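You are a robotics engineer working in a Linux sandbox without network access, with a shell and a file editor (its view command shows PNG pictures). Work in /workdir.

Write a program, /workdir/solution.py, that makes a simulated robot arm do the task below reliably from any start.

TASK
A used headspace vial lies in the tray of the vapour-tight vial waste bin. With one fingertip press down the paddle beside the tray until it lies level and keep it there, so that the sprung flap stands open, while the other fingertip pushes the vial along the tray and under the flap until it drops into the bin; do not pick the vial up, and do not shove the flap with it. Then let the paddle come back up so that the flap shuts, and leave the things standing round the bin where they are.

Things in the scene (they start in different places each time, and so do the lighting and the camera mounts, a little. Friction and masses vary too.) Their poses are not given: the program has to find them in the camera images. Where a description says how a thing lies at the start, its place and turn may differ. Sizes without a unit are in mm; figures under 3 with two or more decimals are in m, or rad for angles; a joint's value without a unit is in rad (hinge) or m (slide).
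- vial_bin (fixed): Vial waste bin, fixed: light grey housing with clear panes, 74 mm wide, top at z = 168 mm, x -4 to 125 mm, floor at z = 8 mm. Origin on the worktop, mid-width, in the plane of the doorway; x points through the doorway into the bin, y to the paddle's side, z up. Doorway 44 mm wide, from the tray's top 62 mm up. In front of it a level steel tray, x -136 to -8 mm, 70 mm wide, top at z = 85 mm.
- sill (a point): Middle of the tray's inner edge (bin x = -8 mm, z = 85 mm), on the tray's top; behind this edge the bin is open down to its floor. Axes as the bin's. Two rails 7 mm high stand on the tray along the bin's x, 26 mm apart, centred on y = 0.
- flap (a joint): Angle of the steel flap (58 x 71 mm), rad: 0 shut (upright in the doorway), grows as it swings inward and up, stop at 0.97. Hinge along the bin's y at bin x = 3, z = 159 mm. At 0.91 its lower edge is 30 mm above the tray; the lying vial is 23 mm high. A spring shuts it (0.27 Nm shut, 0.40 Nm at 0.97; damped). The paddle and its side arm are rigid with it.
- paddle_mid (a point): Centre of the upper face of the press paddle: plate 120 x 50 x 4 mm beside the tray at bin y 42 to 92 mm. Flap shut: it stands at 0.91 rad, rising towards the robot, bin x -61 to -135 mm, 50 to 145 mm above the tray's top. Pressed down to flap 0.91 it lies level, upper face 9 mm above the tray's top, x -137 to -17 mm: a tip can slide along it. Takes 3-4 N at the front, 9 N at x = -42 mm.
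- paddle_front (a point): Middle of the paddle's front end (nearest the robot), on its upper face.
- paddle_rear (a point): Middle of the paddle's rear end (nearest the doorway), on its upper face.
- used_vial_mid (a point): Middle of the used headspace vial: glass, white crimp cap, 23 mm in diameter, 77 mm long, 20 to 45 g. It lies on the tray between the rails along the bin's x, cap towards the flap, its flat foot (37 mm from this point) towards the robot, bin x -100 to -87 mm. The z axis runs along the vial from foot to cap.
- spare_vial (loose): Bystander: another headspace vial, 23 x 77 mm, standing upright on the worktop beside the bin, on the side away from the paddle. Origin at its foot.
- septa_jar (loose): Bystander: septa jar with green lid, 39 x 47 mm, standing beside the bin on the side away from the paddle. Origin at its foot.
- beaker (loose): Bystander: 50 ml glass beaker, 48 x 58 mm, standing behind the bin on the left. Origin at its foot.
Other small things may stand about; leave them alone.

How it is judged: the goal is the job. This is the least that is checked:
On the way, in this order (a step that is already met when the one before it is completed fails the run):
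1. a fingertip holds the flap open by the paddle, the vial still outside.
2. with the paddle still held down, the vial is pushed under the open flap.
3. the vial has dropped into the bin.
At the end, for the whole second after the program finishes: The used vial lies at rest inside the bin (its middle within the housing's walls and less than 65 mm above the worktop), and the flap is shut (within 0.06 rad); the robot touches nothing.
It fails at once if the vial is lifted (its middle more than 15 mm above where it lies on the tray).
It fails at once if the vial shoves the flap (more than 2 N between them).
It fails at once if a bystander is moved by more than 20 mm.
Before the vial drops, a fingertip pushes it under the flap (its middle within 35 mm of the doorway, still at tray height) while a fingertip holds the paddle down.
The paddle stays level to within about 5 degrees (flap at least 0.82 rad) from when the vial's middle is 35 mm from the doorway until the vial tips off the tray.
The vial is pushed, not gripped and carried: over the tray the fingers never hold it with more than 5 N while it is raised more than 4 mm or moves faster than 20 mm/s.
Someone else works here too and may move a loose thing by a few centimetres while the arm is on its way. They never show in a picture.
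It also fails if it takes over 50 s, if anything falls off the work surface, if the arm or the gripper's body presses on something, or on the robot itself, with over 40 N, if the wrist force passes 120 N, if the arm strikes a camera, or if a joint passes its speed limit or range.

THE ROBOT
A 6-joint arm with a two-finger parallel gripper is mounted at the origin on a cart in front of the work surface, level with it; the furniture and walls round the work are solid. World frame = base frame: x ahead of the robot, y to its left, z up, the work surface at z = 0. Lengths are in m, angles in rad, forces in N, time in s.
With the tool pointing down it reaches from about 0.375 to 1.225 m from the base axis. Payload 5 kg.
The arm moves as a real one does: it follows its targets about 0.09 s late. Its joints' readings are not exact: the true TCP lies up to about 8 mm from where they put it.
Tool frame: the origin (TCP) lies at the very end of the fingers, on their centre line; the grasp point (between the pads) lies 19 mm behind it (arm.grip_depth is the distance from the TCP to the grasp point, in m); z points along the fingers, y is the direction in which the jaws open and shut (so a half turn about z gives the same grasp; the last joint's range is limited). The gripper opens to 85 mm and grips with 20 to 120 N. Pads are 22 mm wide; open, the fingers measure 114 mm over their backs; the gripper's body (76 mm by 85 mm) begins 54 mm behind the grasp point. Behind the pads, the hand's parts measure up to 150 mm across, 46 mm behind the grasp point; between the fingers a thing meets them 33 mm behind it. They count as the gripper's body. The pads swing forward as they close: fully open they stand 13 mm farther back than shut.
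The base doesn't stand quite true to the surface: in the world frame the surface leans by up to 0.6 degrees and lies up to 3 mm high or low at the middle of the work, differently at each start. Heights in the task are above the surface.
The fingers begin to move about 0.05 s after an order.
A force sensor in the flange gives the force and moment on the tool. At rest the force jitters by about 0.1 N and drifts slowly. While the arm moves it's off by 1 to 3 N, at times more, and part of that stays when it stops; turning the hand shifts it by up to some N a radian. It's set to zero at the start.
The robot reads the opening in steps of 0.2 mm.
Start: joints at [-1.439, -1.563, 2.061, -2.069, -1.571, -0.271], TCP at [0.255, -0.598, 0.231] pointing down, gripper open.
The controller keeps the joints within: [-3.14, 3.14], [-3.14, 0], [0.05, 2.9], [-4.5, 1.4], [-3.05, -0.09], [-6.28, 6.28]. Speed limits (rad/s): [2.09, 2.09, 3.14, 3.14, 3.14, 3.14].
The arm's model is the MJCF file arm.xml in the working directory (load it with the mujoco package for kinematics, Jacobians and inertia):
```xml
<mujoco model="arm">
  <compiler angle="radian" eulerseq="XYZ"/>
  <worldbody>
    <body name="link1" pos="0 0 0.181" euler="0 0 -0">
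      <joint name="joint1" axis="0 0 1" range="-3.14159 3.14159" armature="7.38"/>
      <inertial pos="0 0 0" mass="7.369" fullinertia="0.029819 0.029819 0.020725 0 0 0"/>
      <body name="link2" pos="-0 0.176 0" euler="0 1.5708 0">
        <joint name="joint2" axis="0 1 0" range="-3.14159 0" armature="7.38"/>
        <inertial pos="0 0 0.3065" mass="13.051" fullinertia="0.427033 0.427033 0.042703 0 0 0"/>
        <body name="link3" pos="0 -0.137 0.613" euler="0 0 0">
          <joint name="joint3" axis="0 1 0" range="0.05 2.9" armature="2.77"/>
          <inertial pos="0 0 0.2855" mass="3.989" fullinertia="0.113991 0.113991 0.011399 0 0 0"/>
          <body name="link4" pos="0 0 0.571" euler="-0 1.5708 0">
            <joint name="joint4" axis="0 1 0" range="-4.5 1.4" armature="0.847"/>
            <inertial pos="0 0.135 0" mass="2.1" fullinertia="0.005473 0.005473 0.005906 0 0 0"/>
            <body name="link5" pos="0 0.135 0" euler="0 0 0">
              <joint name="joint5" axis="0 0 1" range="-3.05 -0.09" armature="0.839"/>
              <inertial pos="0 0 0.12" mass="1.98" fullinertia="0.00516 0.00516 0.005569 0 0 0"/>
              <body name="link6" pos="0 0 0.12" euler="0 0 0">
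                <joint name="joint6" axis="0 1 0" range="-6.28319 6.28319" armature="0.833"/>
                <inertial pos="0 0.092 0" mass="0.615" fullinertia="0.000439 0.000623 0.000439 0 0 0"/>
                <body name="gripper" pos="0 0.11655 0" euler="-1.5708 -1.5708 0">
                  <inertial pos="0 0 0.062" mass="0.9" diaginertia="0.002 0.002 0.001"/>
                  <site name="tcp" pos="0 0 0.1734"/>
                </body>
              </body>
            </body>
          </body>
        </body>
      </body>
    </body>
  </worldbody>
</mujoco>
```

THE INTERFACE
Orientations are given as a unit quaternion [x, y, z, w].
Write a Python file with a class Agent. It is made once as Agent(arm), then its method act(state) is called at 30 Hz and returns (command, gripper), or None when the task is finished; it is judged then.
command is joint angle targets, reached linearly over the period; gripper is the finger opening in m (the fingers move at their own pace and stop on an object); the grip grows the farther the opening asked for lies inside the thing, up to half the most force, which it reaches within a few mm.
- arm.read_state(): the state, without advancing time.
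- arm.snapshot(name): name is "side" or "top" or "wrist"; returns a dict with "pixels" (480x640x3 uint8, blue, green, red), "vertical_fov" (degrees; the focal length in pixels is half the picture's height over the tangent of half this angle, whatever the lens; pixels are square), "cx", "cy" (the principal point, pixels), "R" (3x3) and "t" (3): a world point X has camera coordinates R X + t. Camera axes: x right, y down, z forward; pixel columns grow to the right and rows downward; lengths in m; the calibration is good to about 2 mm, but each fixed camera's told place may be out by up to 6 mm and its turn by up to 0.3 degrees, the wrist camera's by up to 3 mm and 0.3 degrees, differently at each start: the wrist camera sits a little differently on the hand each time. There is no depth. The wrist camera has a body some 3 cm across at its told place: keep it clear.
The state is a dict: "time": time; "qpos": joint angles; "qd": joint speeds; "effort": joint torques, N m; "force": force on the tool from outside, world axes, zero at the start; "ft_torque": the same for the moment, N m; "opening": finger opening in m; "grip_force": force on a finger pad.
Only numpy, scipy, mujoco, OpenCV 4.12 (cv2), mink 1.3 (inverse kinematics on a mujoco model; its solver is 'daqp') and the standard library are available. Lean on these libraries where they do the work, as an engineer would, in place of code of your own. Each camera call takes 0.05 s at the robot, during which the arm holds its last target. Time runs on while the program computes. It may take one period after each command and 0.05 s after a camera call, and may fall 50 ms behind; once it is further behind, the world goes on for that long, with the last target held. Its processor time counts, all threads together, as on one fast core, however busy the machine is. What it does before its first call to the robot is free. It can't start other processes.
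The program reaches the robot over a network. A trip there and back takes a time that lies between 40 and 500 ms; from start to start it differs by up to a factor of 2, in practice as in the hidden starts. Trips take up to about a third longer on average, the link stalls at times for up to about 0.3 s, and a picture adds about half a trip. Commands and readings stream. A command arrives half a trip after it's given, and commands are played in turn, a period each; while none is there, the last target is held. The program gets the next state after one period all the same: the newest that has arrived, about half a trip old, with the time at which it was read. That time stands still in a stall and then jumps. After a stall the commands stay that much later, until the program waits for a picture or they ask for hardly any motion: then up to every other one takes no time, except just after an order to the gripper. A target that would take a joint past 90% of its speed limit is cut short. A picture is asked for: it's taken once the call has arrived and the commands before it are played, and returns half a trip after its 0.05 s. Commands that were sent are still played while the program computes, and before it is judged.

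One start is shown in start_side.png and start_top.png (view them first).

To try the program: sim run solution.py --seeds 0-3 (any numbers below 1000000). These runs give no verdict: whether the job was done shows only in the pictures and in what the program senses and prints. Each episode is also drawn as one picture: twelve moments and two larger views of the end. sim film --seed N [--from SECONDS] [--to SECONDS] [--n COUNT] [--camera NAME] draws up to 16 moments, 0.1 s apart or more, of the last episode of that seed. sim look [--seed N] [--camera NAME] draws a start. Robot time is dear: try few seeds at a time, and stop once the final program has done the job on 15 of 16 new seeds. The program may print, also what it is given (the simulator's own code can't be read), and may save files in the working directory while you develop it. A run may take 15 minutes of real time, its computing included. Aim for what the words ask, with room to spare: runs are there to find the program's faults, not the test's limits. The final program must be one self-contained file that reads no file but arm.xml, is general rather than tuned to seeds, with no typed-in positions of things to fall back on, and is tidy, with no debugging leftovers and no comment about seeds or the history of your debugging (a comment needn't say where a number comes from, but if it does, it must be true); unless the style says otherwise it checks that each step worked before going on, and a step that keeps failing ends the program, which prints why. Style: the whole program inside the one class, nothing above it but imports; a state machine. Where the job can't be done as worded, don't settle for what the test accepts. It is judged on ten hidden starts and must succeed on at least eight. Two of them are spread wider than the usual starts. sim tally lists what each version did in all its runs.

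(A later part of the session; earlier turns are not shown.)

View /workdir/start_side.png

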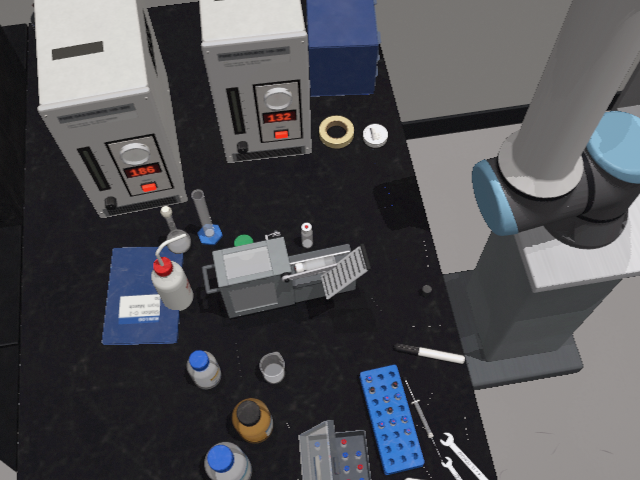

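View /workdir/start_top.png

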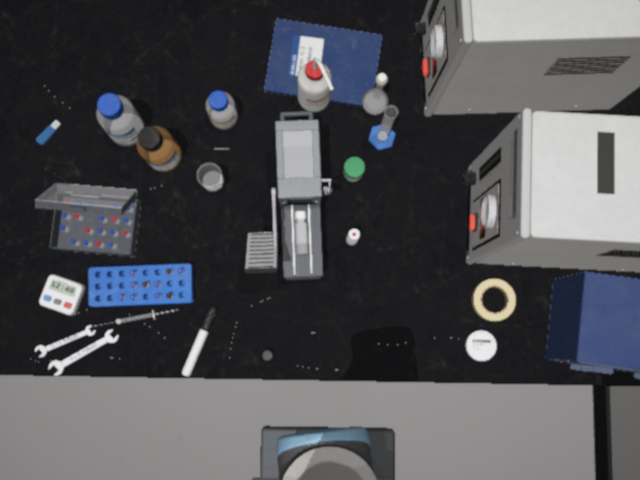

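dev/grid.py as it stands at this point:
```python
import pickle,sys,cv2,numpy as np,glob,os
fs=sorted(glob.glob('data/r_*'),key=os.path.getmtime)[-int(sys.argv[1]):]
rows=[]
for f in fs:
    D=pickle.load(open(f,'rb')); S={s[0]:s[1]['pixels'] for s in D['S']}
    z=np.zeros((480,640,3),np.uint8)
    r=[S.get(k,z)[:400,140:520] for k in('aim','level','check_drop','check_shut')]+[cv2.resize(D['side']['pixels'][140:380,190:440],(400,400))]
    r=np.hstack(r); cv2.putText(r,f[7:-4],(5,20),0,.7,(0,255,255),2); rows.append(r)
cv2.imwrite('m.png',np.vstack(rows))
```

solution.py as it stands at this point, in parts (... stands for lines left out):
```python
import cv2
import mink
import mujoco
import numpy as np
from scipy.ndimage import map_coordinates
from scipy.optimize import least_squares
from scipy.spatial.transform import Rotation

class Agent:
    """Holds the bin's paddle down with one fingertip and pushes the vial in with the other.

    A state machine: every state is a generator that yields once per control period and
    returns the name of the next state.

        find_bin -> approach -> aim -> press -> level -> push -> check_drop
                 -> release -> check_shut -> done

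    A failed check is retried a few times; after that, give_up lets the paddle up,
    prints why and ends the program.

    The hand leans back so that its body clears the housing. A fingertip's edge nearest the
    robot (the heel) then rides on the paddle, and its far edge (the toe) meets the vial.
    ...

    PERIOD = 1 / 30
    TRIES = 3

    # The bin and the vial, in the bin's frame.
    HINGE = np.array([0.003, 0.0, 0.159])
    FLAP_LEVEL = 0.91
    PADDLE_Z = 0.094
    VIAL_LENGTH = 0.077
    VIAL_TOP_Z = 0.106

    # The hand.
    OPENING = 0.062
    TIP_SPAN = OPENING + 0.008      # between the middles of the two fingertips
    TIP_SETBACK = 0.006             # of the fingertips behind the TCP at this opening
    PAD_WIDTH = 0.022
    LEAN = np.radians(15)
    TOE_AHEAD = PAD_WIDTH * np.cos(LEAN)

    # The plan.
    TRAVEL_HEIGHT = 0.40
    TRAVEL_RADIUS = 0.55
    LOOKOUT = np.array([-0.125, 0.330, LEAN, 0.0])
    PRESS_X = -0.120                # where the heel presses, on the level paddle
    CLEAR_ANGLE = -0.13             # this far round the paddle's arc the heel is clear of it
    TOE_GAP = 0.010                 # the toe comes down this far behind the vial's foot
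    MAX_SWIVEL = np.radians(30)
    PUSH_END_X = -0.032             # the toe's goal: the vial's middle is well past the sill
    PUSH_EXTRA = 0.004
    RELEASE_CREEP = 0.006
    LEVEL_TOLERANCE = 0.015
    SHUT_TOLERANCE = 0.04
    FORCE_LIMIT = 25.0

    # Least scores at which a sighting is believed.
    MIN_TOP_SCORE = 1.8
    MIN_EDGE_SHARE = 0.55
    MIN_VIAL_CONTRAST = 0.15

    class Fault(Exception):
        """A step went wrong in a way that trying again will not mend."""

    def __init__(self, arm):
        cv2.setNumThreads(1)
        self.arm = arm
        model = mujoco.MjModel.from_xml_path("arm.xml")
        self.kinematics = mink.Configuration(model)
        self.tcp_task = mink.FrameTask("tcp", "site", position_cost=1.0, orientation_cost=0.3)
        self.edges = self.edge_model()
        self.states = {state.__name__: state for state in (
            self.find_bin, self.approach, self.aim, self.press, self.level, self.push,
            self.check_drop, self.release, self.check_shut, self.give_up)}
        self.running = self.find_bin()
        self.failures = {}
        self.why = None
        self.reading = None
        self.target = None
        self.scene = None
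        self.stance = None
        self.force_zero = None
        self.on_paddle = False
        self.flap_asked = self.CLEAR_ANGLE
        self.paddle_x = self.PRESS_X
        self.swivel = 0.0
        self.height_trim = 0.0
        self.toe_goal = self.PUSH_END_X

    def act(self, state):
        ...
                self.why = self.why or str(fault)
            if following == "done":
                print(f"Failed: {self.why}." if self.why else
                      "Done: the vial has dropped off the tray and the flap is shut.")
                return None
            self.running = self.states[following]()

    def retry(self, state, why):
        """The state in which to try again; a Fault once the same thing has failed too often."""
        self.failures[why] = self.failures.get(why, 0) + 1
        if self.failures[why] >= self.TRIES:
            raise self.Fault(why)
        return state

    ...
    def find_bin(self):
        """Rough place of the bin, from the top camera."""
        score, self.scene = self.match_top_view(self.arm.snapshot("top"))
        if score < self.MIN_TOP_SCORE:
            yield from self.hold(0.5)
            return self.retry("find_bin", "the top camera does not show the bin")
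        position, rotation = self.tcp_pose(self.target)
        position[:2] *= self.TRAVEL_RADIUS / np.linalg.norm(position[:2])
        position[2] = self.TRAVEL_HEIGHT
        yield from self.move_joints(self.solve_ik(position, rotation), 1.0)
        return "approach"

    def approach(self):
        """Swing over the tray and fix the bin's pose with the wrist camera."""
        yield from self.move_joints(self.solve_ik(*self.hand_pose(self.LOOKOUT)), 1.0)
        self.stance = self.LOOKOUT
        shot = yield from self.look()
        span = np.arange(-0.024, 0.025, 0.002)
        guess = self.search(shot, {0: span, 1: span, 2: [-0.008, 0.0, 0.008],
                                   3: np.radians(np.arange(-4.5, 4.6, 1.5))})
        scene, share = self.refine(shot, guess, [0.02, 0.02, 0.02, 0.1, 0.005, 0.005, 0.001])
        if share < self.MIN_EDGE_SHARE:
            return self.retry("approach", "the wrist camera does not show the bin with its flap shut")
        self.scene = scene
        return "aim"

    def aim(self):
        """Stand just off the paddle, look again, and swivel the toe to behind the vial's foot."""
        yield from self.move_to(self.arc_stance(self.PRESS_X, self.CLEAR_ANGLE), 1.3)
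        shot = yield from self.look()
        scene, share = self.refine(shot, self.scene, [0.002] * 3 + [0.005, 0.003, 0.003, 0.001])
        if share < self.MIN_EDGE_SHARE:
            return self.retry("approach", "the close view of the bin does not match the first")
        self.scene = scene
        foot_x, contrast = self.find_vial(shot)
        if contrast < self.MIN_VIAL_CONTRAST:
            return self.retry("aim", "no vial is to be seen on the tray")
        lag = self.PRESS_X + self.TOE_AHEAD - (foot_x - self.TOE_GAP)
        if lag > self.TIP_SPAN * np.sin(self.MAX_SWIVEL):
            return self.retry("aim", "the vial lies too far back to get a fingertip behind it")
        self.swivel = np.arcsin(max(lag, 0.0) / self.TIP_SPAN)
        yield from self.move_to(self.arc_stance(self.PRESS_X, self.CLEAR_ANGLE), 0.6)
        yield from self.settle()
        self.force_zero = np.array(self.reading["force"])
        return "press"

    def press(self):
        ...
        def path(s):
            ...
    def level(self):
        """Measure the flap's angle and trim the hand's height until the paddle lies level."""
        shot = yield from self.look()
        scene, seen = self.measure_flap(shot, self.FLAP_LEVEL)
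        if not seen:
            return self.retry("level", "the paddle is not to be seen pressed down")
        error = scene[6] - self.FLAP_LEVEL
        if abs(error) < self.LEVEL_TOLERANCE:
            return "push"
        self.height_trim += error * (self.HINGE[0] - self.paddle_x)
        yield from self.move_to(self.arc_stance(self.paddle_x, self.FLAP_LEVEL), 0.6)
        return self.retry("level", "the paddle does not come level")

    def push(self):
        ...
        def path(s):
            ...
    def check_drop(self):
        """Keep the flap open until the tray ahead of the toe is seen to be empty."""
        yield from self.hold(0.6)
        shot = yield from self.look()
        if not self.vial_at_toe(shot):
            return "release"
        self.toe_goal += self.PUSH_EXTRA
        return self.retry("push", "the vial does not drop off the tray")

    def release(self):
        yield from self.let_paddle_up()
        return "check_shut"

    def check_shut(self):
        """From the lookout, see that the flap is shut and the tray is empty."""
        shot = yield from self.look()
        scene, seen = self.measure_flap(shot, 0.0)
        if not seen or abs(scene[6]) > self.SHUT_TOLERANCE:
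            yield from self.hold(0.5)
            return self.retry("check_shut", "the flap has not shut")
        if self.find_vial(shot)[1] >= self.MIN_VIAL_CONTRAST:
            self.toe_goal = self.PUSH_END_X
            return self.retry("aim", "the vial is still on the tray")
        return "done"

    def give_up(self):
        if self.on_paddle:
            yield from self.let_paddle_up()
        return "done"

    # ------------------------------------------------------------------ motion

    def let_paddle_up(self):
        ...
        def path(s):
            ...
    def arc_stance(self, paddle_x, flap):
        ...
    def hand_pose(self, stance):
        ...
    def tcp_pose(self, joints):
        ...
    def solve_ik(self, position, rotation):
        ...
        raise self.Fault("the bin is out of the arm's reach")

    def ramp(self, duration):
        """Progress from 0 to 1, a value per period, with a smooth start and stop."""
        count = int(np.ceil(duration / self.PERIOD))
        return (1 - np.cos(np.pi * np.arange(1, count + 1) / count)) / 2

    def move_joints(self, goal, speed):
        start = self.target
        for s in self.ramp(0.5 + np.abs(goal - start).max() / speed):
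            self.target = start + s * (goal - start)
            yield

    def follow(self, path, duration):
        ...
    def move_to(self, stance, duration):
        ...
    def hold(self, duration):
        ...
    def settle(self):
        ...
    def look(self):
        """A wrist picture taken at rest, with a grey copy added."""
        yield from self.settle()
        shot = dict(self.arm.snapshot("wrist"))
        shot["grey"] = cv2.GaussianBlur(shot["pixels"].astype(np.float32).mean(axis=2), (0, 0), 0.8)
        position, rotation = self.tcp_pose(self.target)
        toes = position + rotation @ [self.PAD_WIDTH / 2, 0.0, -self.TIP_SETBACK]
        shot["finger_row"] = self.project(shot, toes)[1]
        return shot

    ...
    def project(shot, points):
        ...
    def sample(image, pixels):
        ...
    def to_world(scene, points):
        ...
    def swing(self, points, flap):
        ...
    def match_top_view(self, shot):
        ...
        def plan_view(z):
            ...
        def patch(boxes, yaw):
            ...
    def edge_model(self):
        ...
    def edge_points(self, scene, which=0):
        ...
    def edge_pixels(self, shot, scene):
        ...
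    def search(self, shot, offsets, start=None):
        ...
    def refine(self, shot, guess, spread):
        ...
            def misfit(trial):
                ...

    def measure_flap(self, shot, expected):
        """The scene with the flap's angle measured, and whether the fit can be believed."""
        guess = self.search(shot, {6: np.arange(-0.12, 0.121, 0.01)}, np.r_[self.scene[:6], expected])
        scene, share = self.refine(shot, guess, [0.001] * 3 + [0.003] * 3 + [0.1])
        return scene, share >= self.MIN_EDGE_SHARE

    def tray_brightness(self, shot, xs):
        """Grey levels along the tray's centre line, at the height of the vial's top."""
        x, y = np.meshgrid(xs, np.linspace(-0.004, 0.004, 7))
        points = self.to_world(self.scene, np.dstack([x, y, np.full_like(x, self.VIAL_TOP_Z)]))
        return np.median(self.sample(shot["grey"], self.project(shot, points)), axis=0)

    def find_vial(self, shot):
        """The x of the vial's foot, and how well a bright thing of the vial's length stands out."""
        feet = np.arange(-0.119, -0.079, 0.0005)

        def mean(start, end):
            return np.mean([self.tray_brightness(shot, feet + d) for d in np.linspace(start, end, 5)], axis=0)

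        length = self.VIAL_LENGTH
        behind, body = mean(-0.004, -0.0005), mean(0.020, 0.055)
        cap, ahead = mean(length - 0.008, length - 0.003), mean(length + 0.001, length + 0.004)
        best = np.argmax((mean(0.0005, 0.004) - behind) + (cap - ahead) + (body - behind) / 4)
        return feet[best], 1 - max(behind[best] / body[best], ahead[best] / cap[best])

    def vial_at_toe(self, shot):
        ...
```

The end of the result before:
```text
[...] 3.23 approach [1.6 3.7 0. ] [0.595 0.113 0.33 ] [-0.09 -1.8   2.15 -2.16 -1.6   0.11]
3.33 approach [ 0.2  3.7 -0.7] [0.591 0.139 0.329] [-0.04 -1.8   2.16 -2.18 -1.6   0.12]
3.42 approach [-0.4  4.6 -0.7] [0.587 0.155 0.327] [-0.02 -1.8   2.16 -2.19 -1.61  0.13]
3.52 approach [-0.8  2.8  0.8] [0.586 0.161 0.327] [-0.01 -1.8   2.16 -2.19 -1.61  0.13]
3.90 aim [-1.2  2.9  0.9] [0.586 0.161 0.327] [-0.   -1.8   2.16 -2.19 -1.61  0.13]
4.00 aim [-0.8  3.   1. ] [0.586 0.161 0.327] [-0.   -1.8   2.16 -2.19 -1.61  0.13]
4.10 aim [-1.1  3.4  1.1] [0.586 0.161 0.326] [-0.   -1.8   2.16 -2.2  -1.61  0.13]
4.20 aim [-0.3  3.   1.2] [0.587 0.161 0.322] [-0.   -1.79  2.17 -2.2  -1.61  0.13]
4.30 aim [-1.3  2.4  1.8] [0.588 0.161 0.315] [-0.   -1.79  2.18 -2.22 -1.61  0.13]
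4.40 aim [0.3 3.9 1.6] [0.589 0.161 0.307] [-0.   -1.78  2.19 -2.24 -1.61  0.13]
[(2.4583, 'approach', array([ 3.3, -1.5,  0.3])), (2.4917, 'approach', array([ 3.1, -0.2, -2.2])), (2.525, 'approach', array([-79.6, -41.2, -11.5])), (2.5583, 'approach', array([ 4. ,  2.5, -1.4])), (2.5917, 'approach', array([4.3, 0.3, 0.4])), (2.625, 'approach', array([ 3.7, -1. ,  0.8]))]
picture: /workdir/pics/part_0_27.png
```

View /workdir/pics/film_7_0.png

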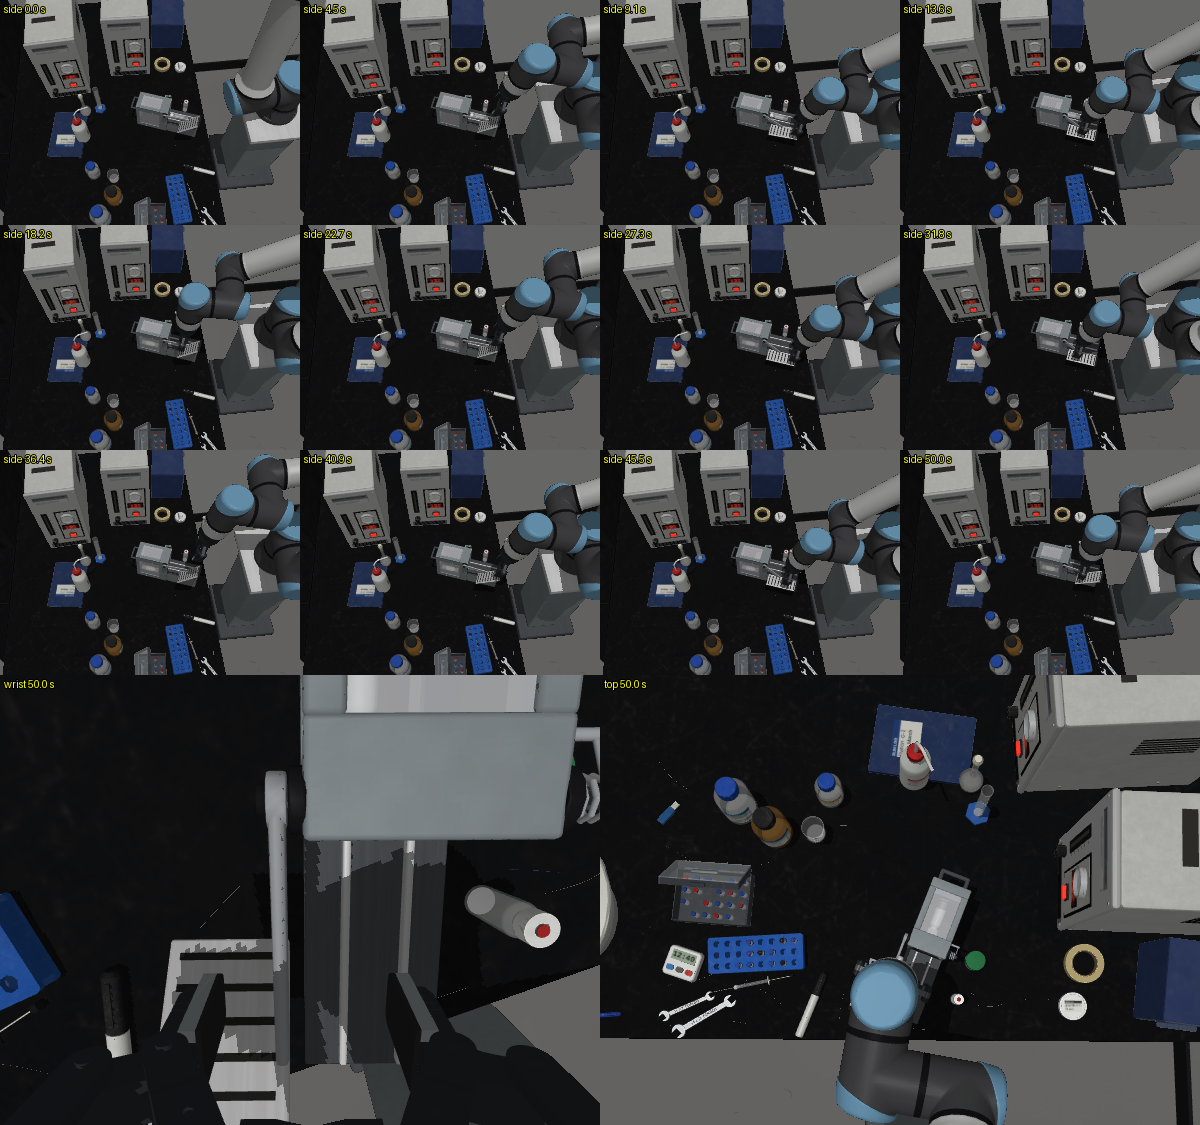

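```bash
cd /workdir; python - <<'E'
import pickle,numpy as np,cv2
D=pickle.load(open('data/s0.pkl','rb'))
cv2.imwrite('m.png',np.hstack([cv2.resize(D[k]['pixels'],None,fx=1.5,fy=1.5) for k in('top','side')]))
E
```

View /workdir/m.png

View /workdir/pics/part_0_27.png

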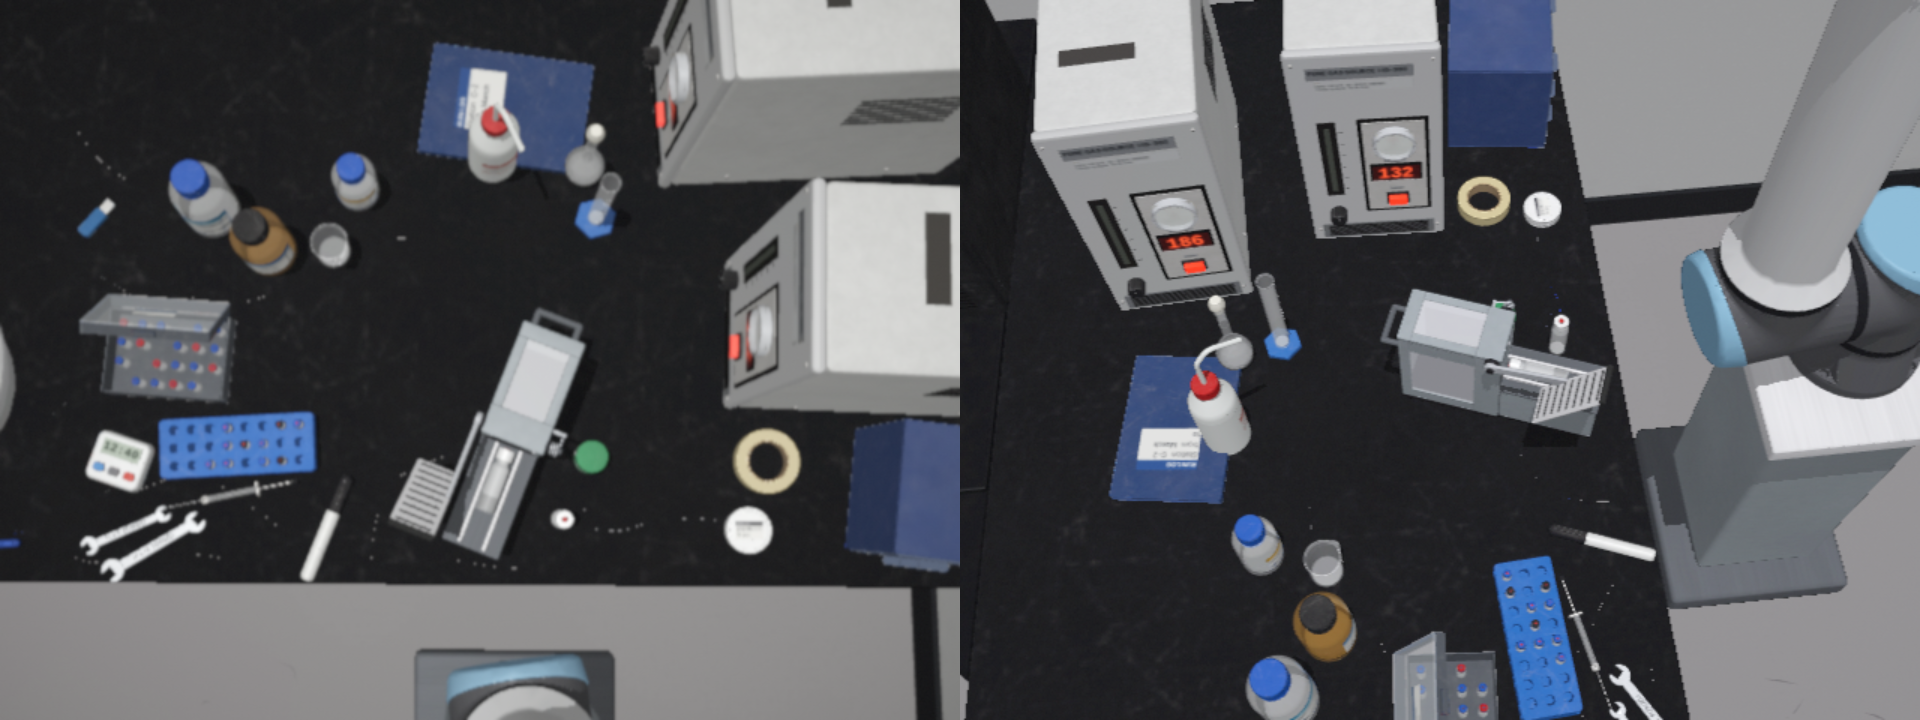

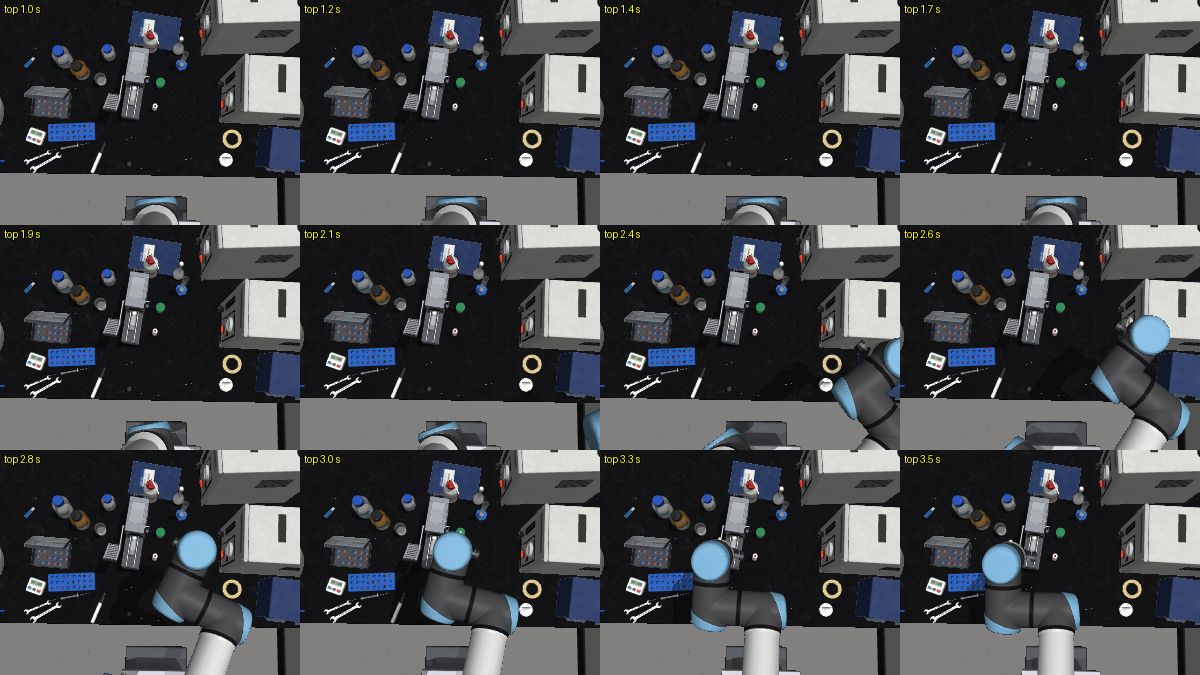

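```bash
cd /workdir; python - <<'E'
import pickle,numpy as np,cv2,glob,sys
sys.path.insert(0,'.')
from solution import *
np.set_printoptions(precision=3,suppress=True,linewidth=200)
D=pickle.load(open('data/s0.pkl','rb'))
def Pm(s):
    f=240/np.tan(np.radians(s['vertical_fov'])/2); return np.array([[f,0,s['cx']],[0,f,s['cy']],[0,0,1]])@np.c_[s['R'],s['t']]
for t,s in [((812,372),(1439,43)),((820,180),(1283,52)),((728,78),(1195,118))]:
    X=cv2.triangulatePoints(Pm(D['top']),Pm(D['side']),np.array(t)/1.5,(np.array(s)-[960,0])/1.5).ravel(); print(X[:3]/X[3])
a=Agent(None)
def ratio(shot,sc,xs):
    def band(y0,y1,z):
        x,y=np.meshgrid(xs,np.linspace(y0,y1,7))
        return np.median(a.sample(shot['grey'],a.project(shot,a.to_world(sc,np.dstack([x,y,np.full_like(x,z)])))),axis=0)
    return band(-.005,.005,.106)/np.maximum(band(.023,.032,.085),band(-.032,-.023,.085))
for f in sorted(glob.glob('data/r_*')):
    D=pickle.load(open(f,'rb'))
    for n,shot,sc,st,q in D['S']:
        xs=np.arange(-.028,-.017,.002) if n=='check_drop' else np.arange(-.11,-.02,.006)
        if n!='approach': print(f[7:-4],n[-5:],ratio(shot,sc,xs).round(2))
        if n in('check_drop','level'):
            a.scene=sc; shot['finger_row']=480
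            orig=Agent.edge_pixels
            def ep(s,sh,scn):
                p,nn,ok=orig(s,sh,scn); u,v=p.T
                return p,nn,ok&((v<305)|((u>245)&(u<405)))
            Agent.edge_pixels=ep
            g=a.search(shot,{6:np.arange(-.12,.121,.01)},np.r_[sc[:6],.91])
            for sp in(.001,.004):
                r,sh=a.refine(shot,g,[sp]*3+[sp*3]*3+[.1]); print('      flap',r[6].round(3),round(sh,2),((r-sc)[:6]*1000).round(1))
            Agent.edge_pixels=orig
E
```

```text
[ 0.552 -0.235  0.387]
[ 0.737 -0.252  0.376]
[ 0.841 -0.167  0.371]
0.486_0.123 aim [0.56 0.6  0.61 1.16 1.53 1.5  1.58 1.58 1.57 1.55 1.56 1.54 1.52 1.54 1.57]
0.486_0.123 level [0.58 0.93 0.98 1.11 1.53 1.52 1.88 1.86 1.88 1.87 1.85 1.83 1.83 1.99 2.36]
      flap 0.929 0.86 [ 0.6  2.1  1.1  5.2  0.6 19. ]
      flap 0.938 0.88 [-0.2  2.9  1.   5.5  4.3 25.9]
0.486_0.123 _drop [0.92 0.95 0.91 0.91 0.92 0.97]
      flap 0.949 0.79 [ 0.1  0.8  2.4  1.3 -0.1  1.8]
      flap 0.95 0.75 [ 0.4  2.2  1.8 -1.5 -0.8 21.8]
0.486_0.123 _shut [0.87 0.99 1.   0.97 0.97 0.92 0.9  0.96 0.98 0.97 0.98 0.97 0.97 0.97 0.97]
0.588_0.045 aim [0.99 0.99 1.   1.2  1.42 1.42 1.53 1.53 1.53 1.53 1.52 1.52 1.47 1.53 1.53]
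0.588_0.045 level [0.99 0.99 1.01 1.15 1.47 1.47 1.77 1.78 1.78 1.78 1.79 1.75 1.75 1.84 1.96]
      flap 0.923 0.87 [ 0.4  1.4  0.8  3.5 -1.3  9.2]
      flap 0.923 0.89 [ 0.8  1.8  1.2  4.8 -7.5 11.7]
0.588_0.045 _drop [0.98 0.98 0.98 0.99 0.98 1.06]
      flap 0.952 0.61 [-0.7  1.   2.1  0.8 -0.2  5.2]
      flap 0.958 0.84 [-1.7  3.2  1.5 -0.9  1.2 33.8]
0.588_0.045 _shut [0.98 0.98 0.99 0.99 0.99 0.99 0.99 1.   1.   0.99 1.   1.   1.   1.   1.01]
0.657_-0.024 aim [0.98 0.98 2.14 2.61 2.59 1.51 1.63 1.62 1.62 1.61 1.61 1.61 1.61 1.62 1.62]
0.657_-0.024 level [0.6  0.57 1.56 1.6  1.59 1.6  1.98 1.98 1.95 1.96 1.95 1.88 2.05 2.39 2.39]
      flap 0.946 0.88 [ 0.3  1.8  1.5  5.7 -4.  10.7]
      flap 0.947 0.93 [  0.9   2.3   2.1   6.9 -11.6  12.4]
0.657_-0.024 level [0.6  0.57 1.49 1.59 1.61 1.59 1.96 1.95 1.96 1.96 1.96 1.88 2.01 2.38 2.39]
      flap 0.925 0.88 [ 0.5  1.8  1.5  5.5 -3.4  9.9]
      flap 0.926 0.91 [ 0.9  2.2  2.   6.4 -9.6 12. ]
0.657_-0.024 _drop [0.56 0.94 0.96 0.96 0.96 1.03]
      flap 0.954 0.92 [-0.7  0.9  3.5  4.3 -0.1  2.6]
      flap 0.964 0.97 [-2.7  2.5  2.4  2.1  7.2 29.8]
0.657_-0.024 _shut [0.99 1.   0.93 0.95 1.   1.   0.99 0.99 0.99 1.   0.99 1.   1.   0.99 1.  ]
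0.693_0.111 aim [0.95 0.96 0.99 0.98 1.28 1.51 1.5  1.6  1.64 1.64 1.65 1.64 1.64 1.6  1.62]
0.693_0.111 level [0.27 0.4  0.9  0.97 1.36 1.56 1.56 1.84 1.94 1.93 1.93 1.93 1.91 1.87 2.03]
      flap 0.925 0.87 [ 0.5  1.2  0.9  5.3 -5.   6.1]
      flap 0.927 0.93 [  1.1   1.5   1.4   6.3 -12.3  10. ]
0.693_0.111 _drop [0.98 0.98 0.98 0.98 1.02 0.74]
      flap 0.965 0.77 [-0.9  1.   1.4  1.8 -1.8  2.1]
      flap 0.965 0.94 [-0.3  2.6  1.1 -0.1 -4.1 22.7]
0.693_0.111 _shut [0.98 0.98 0.98 0.98 0.99 0.98 0.99 0.99 0.99 0.99 0.99 0.99 0.99 1.   1.  ]
```

```bash
cd /workdir; python - <<'E'
s=open('solution.py').read()
def rep(a,b):
    global s
    assert s.count(a)==1,a
    s=s.replace(a,b)
def between(a,b,new):
    global s
    i=s.index(a); j=s.index(b,i); s=s[:i]+new+s[j:]
rep('''        find_bin -> approach -> aim -> press -> level -> push -> check_drop
                 -> release -> check_shut -> done''','''        find_bin -> travel -> survey -> aim -> press -> level -> push
                 -> check_drop -> release -> check_shut -> done''')
rep("self.find_bin, self.approach, self.aim, self.press, self.level, self.push,\n            self.check_drop,","self.find_bin, self.travel, self.survey, self.aim, self.press, self.level,\n            self.push, self.check_drop,")
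rep("TIP_SETBACK = 0.006 ","TIP_SETBACK = 0.0045")
rep("    TRAVEL_HEIGHT = 0.40\n    TRAVEL_RADIUS = 0.55\n","    TRAVEL_HEIGHT = 0.52            # well above the instruments on the bench\n    TRAVEL_RADIUS = 0.50\n")
rep("    VIAL_TOP_Z = 0.106\n","    VIAL_TOP_Z = 0.106\n")
rep("    PADDLE_Z = 0.094\n","    PADDLE_Z = 0.094\n    TRAY_Z = 0.085\n")
rep("    MIN_VIAL_CONTRAST = 0.15\n","    MIN_VIAL_CONTRAST = 1.2\n    MIN_VIAL_COVER = 0.4\n")
rep('''    def retry(self, state, why):''','''    def retry(self, state, why, tries=3):''')
rep(">= self.TRIES",">= tries"); rep("    TRIES = 3\n","")
between('''        position, rotation = self.tcp_pose(self.target)
        position[:2]''','''        span = ''','''        return "travel"

    def travel(self):
        """Rise, then swing round to high above the tray."""
        position, rotation = self.tcp_pose(self.target)
        position[:2] *= self.TRAVEL_RADIUS / np.linalg.norm(position[:2])
        position[2] = self.TRAVEL_HEIGHT
        yield from self.move_joints(self.solve_ik(position, rotation))
        self.stance = self.LOOKOUT.copy()
        self.stance[1] = self.TRAVEL_HEIGHT
        yield from self.move_joints(self.solve_ik(*self.hand_pose(self.stance)))
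        return "survey"

    def survey(self):
        """Fix the bin's pose with the wrist camera."""
        yield from self.move_to(self.LOOKOUT, 1.3)
        shot = yield from self.look()
''')
s=s.replace('retry("approach"','retry("survey"')
rep('''        self.scene = scene
        return "aim"''','''        self.scene = scene
        self.force_zero = np.array(self.reading["force"])
        return "aim"''')
rep('''        foot_x, contrast = self.find_vial(shot)
        if contrast < self.MIN_VIAL_CONTRAST:''','''        foot_x = self.find_vial_foot(shot)
        if not self.vial_covers(shot, foot_x + 0.005, foot_x + 0.060):''')
rep('''        yield from self.settle()
        self.force_zero = np.array(self.reading["force"])
        return "press"''','''        return "press"''')
rep('''        if abs(error) < self.LEVEL_TOLERANCE:
            return "push"
''','')
rep('''        return self.retry("level", "the paddle does not come level")''','''        if abs(error) > self.LEVEL_TOLERANCE:
            return self.retry("level", "the paddle does not come level")
        return "push"''')
rep("if not self.vial_at_toe(shot):","if not self.vial_covers(shot, self.toe_goal + 0.004, self.toe_goal + 0.013):")
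rep('''        if self.find_vial(shot)[1] >= self.MIN_VIAL_CONTRAST:
            self.toe_goal = self.PUSH_END_X
            return self.retry("aim", "the vial is still on the tray")''','''        if self.vial_covers(shot, -0.090, -0.020):
            self.toe_goal = self.PUSH_END_X
            return self.retry("survey", "the vial is still on the tray", tries=2)''')
rep("def move_joints(self, goal, speed):","def move_joints(self, goal):")
rep(".max() / speed)",".max() / self.JOINT_SPEED)")
rep("    LOOKOUT =","    JOINT_SPEED = 0.9\n    LOOKOUT =")
rep("    def release(self):\n",'    def release(self):\n        """Let the flap shut gently."""\n')
rep("    def give_up(self):\n",'    def give_up(self):\n        """Leave the flap shut and the hand clear before the program ends."""\n')
s=s[:s.index('    def tray_brightness')]+'''    def grey_along(self, shot, xs, y, z):
        """Grey levels on a narrow strip along the bin's x."""
        x, y = np.meshgrid(xs, y + np.linspace(-0.004, 0.004, 7))
        points = self.to_world(self.scene, np.dstack([x, y, np.full_like(x, z)]))
        return np.median(self.sample(shot["grey"], self.project(shot, points)), axis=0)

    def find_vial_foot(self, shot):
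        """The x at which a bright thing of the vial's length begins, between the rails."""
        feet = np.arange(-0.119, -0.079, 0.0005)

        def mean(start, end):
            return np.mean([self.grey_along(shot, feet + d, 0.0, self.VIAL_TOP_Z)
                            for d in np.linspace(start, end, 5)], axis=0)

        length = self.VIAL_LENGTH
        behind, foot, body = mean(-0.004, -0.0005), mean(0.0005, 0.004), mean(0.020, 0.055)
        cap, ahead = mean(length - 0.008, length - 0.003), mean(length + 0.001, length + 0.004)
        return feet[np.argmax((foot - behind) + (cap - ahead) + (body - behind) / 4)]

    def vial_covers(self, shot, start, end):
        """Whether the vial lies on a stretch of the tray.

        It is brighter than the tray on either side of the rails, which mostly shares its shadows.
        """
        xs = np.linspace(start, end, 20)
        beside = np.maximum(*(self.grey_along(shot, xs, y, self.TRAY_Z) for y in (-0.027, 0.027)))
        bright = self.grey_along(shot, xs, 0.0, self.VIAL_TOP_Z) > self.MIN_VIAL_CONTRAST * beside
        return bright.mean() >= self.MIN_VIAL_COVER
'''
open('solution.py','w').write(s)
h=open('dev/hook.py').read()
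h=h[:h.index('    def find_vial(')]+'''    def find_vial_foot(s,shot):
        r=super().find_vial_foot(shot); print('   foot %.1f'%(r*1e3)); return r
    def vial_covers(s,shot,a,b):
        if s.running.__name__=='check_drop': s.measure_flap(shot,.91)
        r=super().vial_covers(shot,a,b)
        xs=np.linspace(a,b,20); q=s.grey_along(shot,xs,0,.106)/np.maximum(s.grey_along(shot,xs,.027,.085),s.grey_along(shot,xs,-.027,.085))
        print('   covers',r,(q>1.2).mean(),np.median(q).round(2)); return r
'''
open('dev/hook.py','w').write(h)
E
sed -i "s/'approach'/'travel'/" dev/show.py
cat solution.py dev/hook.py > dev/t.py; for s in 0 27 30 8 15; do sim run dev/t.py --seeds $s; done; python dev/grid.py 5
```

View /workdir/m.png

```text
seed 0: ran (23.77 s, 0.66 s of it while the program computed)
  peaks (forces smoothed over 0.04 s; joint_speed as a share of its limit): {'wrist_N': 3.95, 'joint_speed': 0.51}
  printed:
    top 2.88 [ 0.51   0.036 -0.349]
    5.4 survey [506.8  34.5   5.8] [-21.48  -0.15   0.37] flap -0.000 share 0.97
    7.1 aim [506.1  33.9   6. ] [-21.58  -0.1    0.3 ] flap -0.000 share 0.98
       foot -87.5
       covers True 1.0 1.8
    12.0 level [505.6  34.7   7.9] [-21.4   -0.08   0.68] flap 0.922 share 0.86
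    17.3 check_drop [505.6  34.2   8. ] [-21.59  -0.14   0.35] flap 0.880 share 0.80
       covers False 0.0 0.92
    22.2 check_shut [507.1  34.5   5.9] [-21.45  -0.21   0.41] flap -0.005 share 0.96
       covers False 0.1 1.0
    Done: the vial has dropped off the tray and the flap is shut.
    file 0.510_0.036 trim 1.5 {}
    press maxF 3.6; push maxF 5.7; release maxF 4.5; 
seed 0 drawn, picture: /workdir/pics/film_11_0.png
1 run
seed 27: ran (23.85 s, 0.8 s of it while the program computed)
  peaks (forces smoothed over 0.04 s; joint_speed as a share of its limit): {'wrist_N': 6.13, 'joint_speed': 0.52}
  printed:
    top 2.77 [ 0.693  0.111 -0.14 ]
    5.5 survey [697.9 110.9   6.5] [-8.15 -0.81 -0.01] flap -0.000 share 0.99
    7.4 aim [697.1 111.    6.7] [-8.24 -0.79 -0.11] flap -0.000 share 0.95
       foot -86.5
       covers True 1.0 1.64
    12.2 level [697.1 112.3   7.8] [-8.11 -0.77  0.41] flap 0.914 share 0.91
    17.5 check_drop [696.1 112.1   8.4] [-8.27 -0.87 -0.04] flap 0.935 share 0.65
       covers False 0.0 0.99
    22.3 check_shut [698.7 110.8   6.7] [-8.15 -1.1   0.02] flap -0.010 share 0.99
       covers False 0.0 1.0
    Done: the vial has dropped off the tray and the flap is shut.
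    file 0.693_0.111 trim 0.5 {}
    press maxF 6.4; push maxF 5.1; release maxF 4.6; 
seed 27 drawn, picture: /workdir/pics/film_12_27.png
1 run
seed 30: ran (23.17 s, 0.64 s of it while the program computed)
  peaks (forces smoothed over 0.04 s; joint_speed as a share of its limit): {'wrist_N': 7.67, 'joint_speed': 0.45}
  printed:
    top 2.79 [ 0.585 -0.072  0.07 ]
    4.8 survey [593.2 -74.7   1.7] [ 3.6  -0.79 -0.69] flap -0.000 share 0.99
    6.5 aim [592.3 -75.5   1.8] [ 3.48 -0.77 -0.93] flap -0.000 share 1.00
       foot -88.5
       covers True 1.0 1.76
    11.3 level [591.9 -74.4   3.1] [ 3.76 -0.78 -0.37] flap 0.924 share 0.91
    16.7 check_drop [591.3 -74.7   3.7] [ 3.44 -0.84 -0.87] flap 0.920 share 0.75
       covers False 0.0 0.95
    21.6 check_shut [593.8 -74.9   1.7] [ 3.63 -0.99 -0.79] flap -0.007 share 0.99
       covers False 0.0 0.97
    Done: the vial has dropped off the tray and the flap is shut.
    file 0.585_-0.072 trim 1.7 {}
    press maxF 6.9; push maxF 4.6; release maxF 3.9; 
seed 30 drawn, picture: /workdir/pics/film_13_30.png
1 run
seed 8: ran (23.6 s, 0.44 s of it while the program computed)
  peaks (forces smoothed over 0.04 s; joint_speed as a share of its limit): {'wrist_N': 5.18, 'joint_speed': 0.51}
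  printed:
    top 2.74 [0.546 0.162 0.209]
    5.2 survey [551.  163.9   3. ] [11.92 -0.16 -0.35] flap -0.000 share 0.94
    7.0 aim [550.6 163.3   4. ] [11.8  -0.16 -0.73] flap -0.000 share 0.98
       foot -87.5
       covers True 1.0 1.6
    11.8 level [550.6 164.5   4.7] [11.96 -0.12 -0.34] flap 0.905 share 0.94
    17.2 check_drop [549.8 164.5   5.8] [11.71 -0.2  -0.68] flap 0.921 share 0.80
       covers False 0.0 0.92
    22.0 check_shut [551.1 163.7   3.6] [11.9  -0.22 -0.48] flap -0.005 share 0.95
       covers False 0.0 0.98
    Done: the vial has dropped off the tray and the flap is shut.
    file 0.546_0.162 trim -0.6 {}
    press maxF 5.2; push maxF 5.3; release maxF 4.5; 
seed 8 drawn, picture: /workdir/pics/film_14_8.png
1 run
seed 15: ran (24.77 s, 0.56 s of it while the program computed)
  peaks (forces smoothed over 0.04 s; joint_speed as a share of its limit): {'wrist_N': 9.43, 'joint_speed': 0.53}
  printed:
    top 2.56 [ 0.66   0.171 -0.349]
    5.6 survey [667.  174.3   3.2] [-20.32  -0.14   0.63] flap -0.000 share 0.99
    7.3 aim [666.5 173.8   4. ] [-20.39  -0.09   0.56] flap -0.000 share 1.00
       foot -92.0
       covers True 1.0 1.41
    12.2 level [667.6 173.3   4.6] [-20.26   0.05   0.82] flap 0.885 share 0.94
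    13.0 level [667.9 173.1   4.2] [-2.028e+01 -1.000e-02  8.900e-01] flap 0.898 share 0.88
    18.3 check_drop [666.3 173.8   6.1] [-20.53  -0.12   0.71] flap 0.967 share 0.60
       covers False 0.0 1.0
    23.1 check_shut [667.3 174.4   4. ] [-20.25  -0.22   0.67] flap -0.009 share 0.99
       covers False 0.0 1.02
    Done: the vial has dropped off the tray and the flap is shut.
    file 0.660_0.171 trim -4.5 {'the paddle does not come level': 1}
    press maxF 3.3; push maxF 10.4; release maxF 3.7; 
seed 15 drawn, picture: /workdir/pics/film_15_15.png
1 run
```

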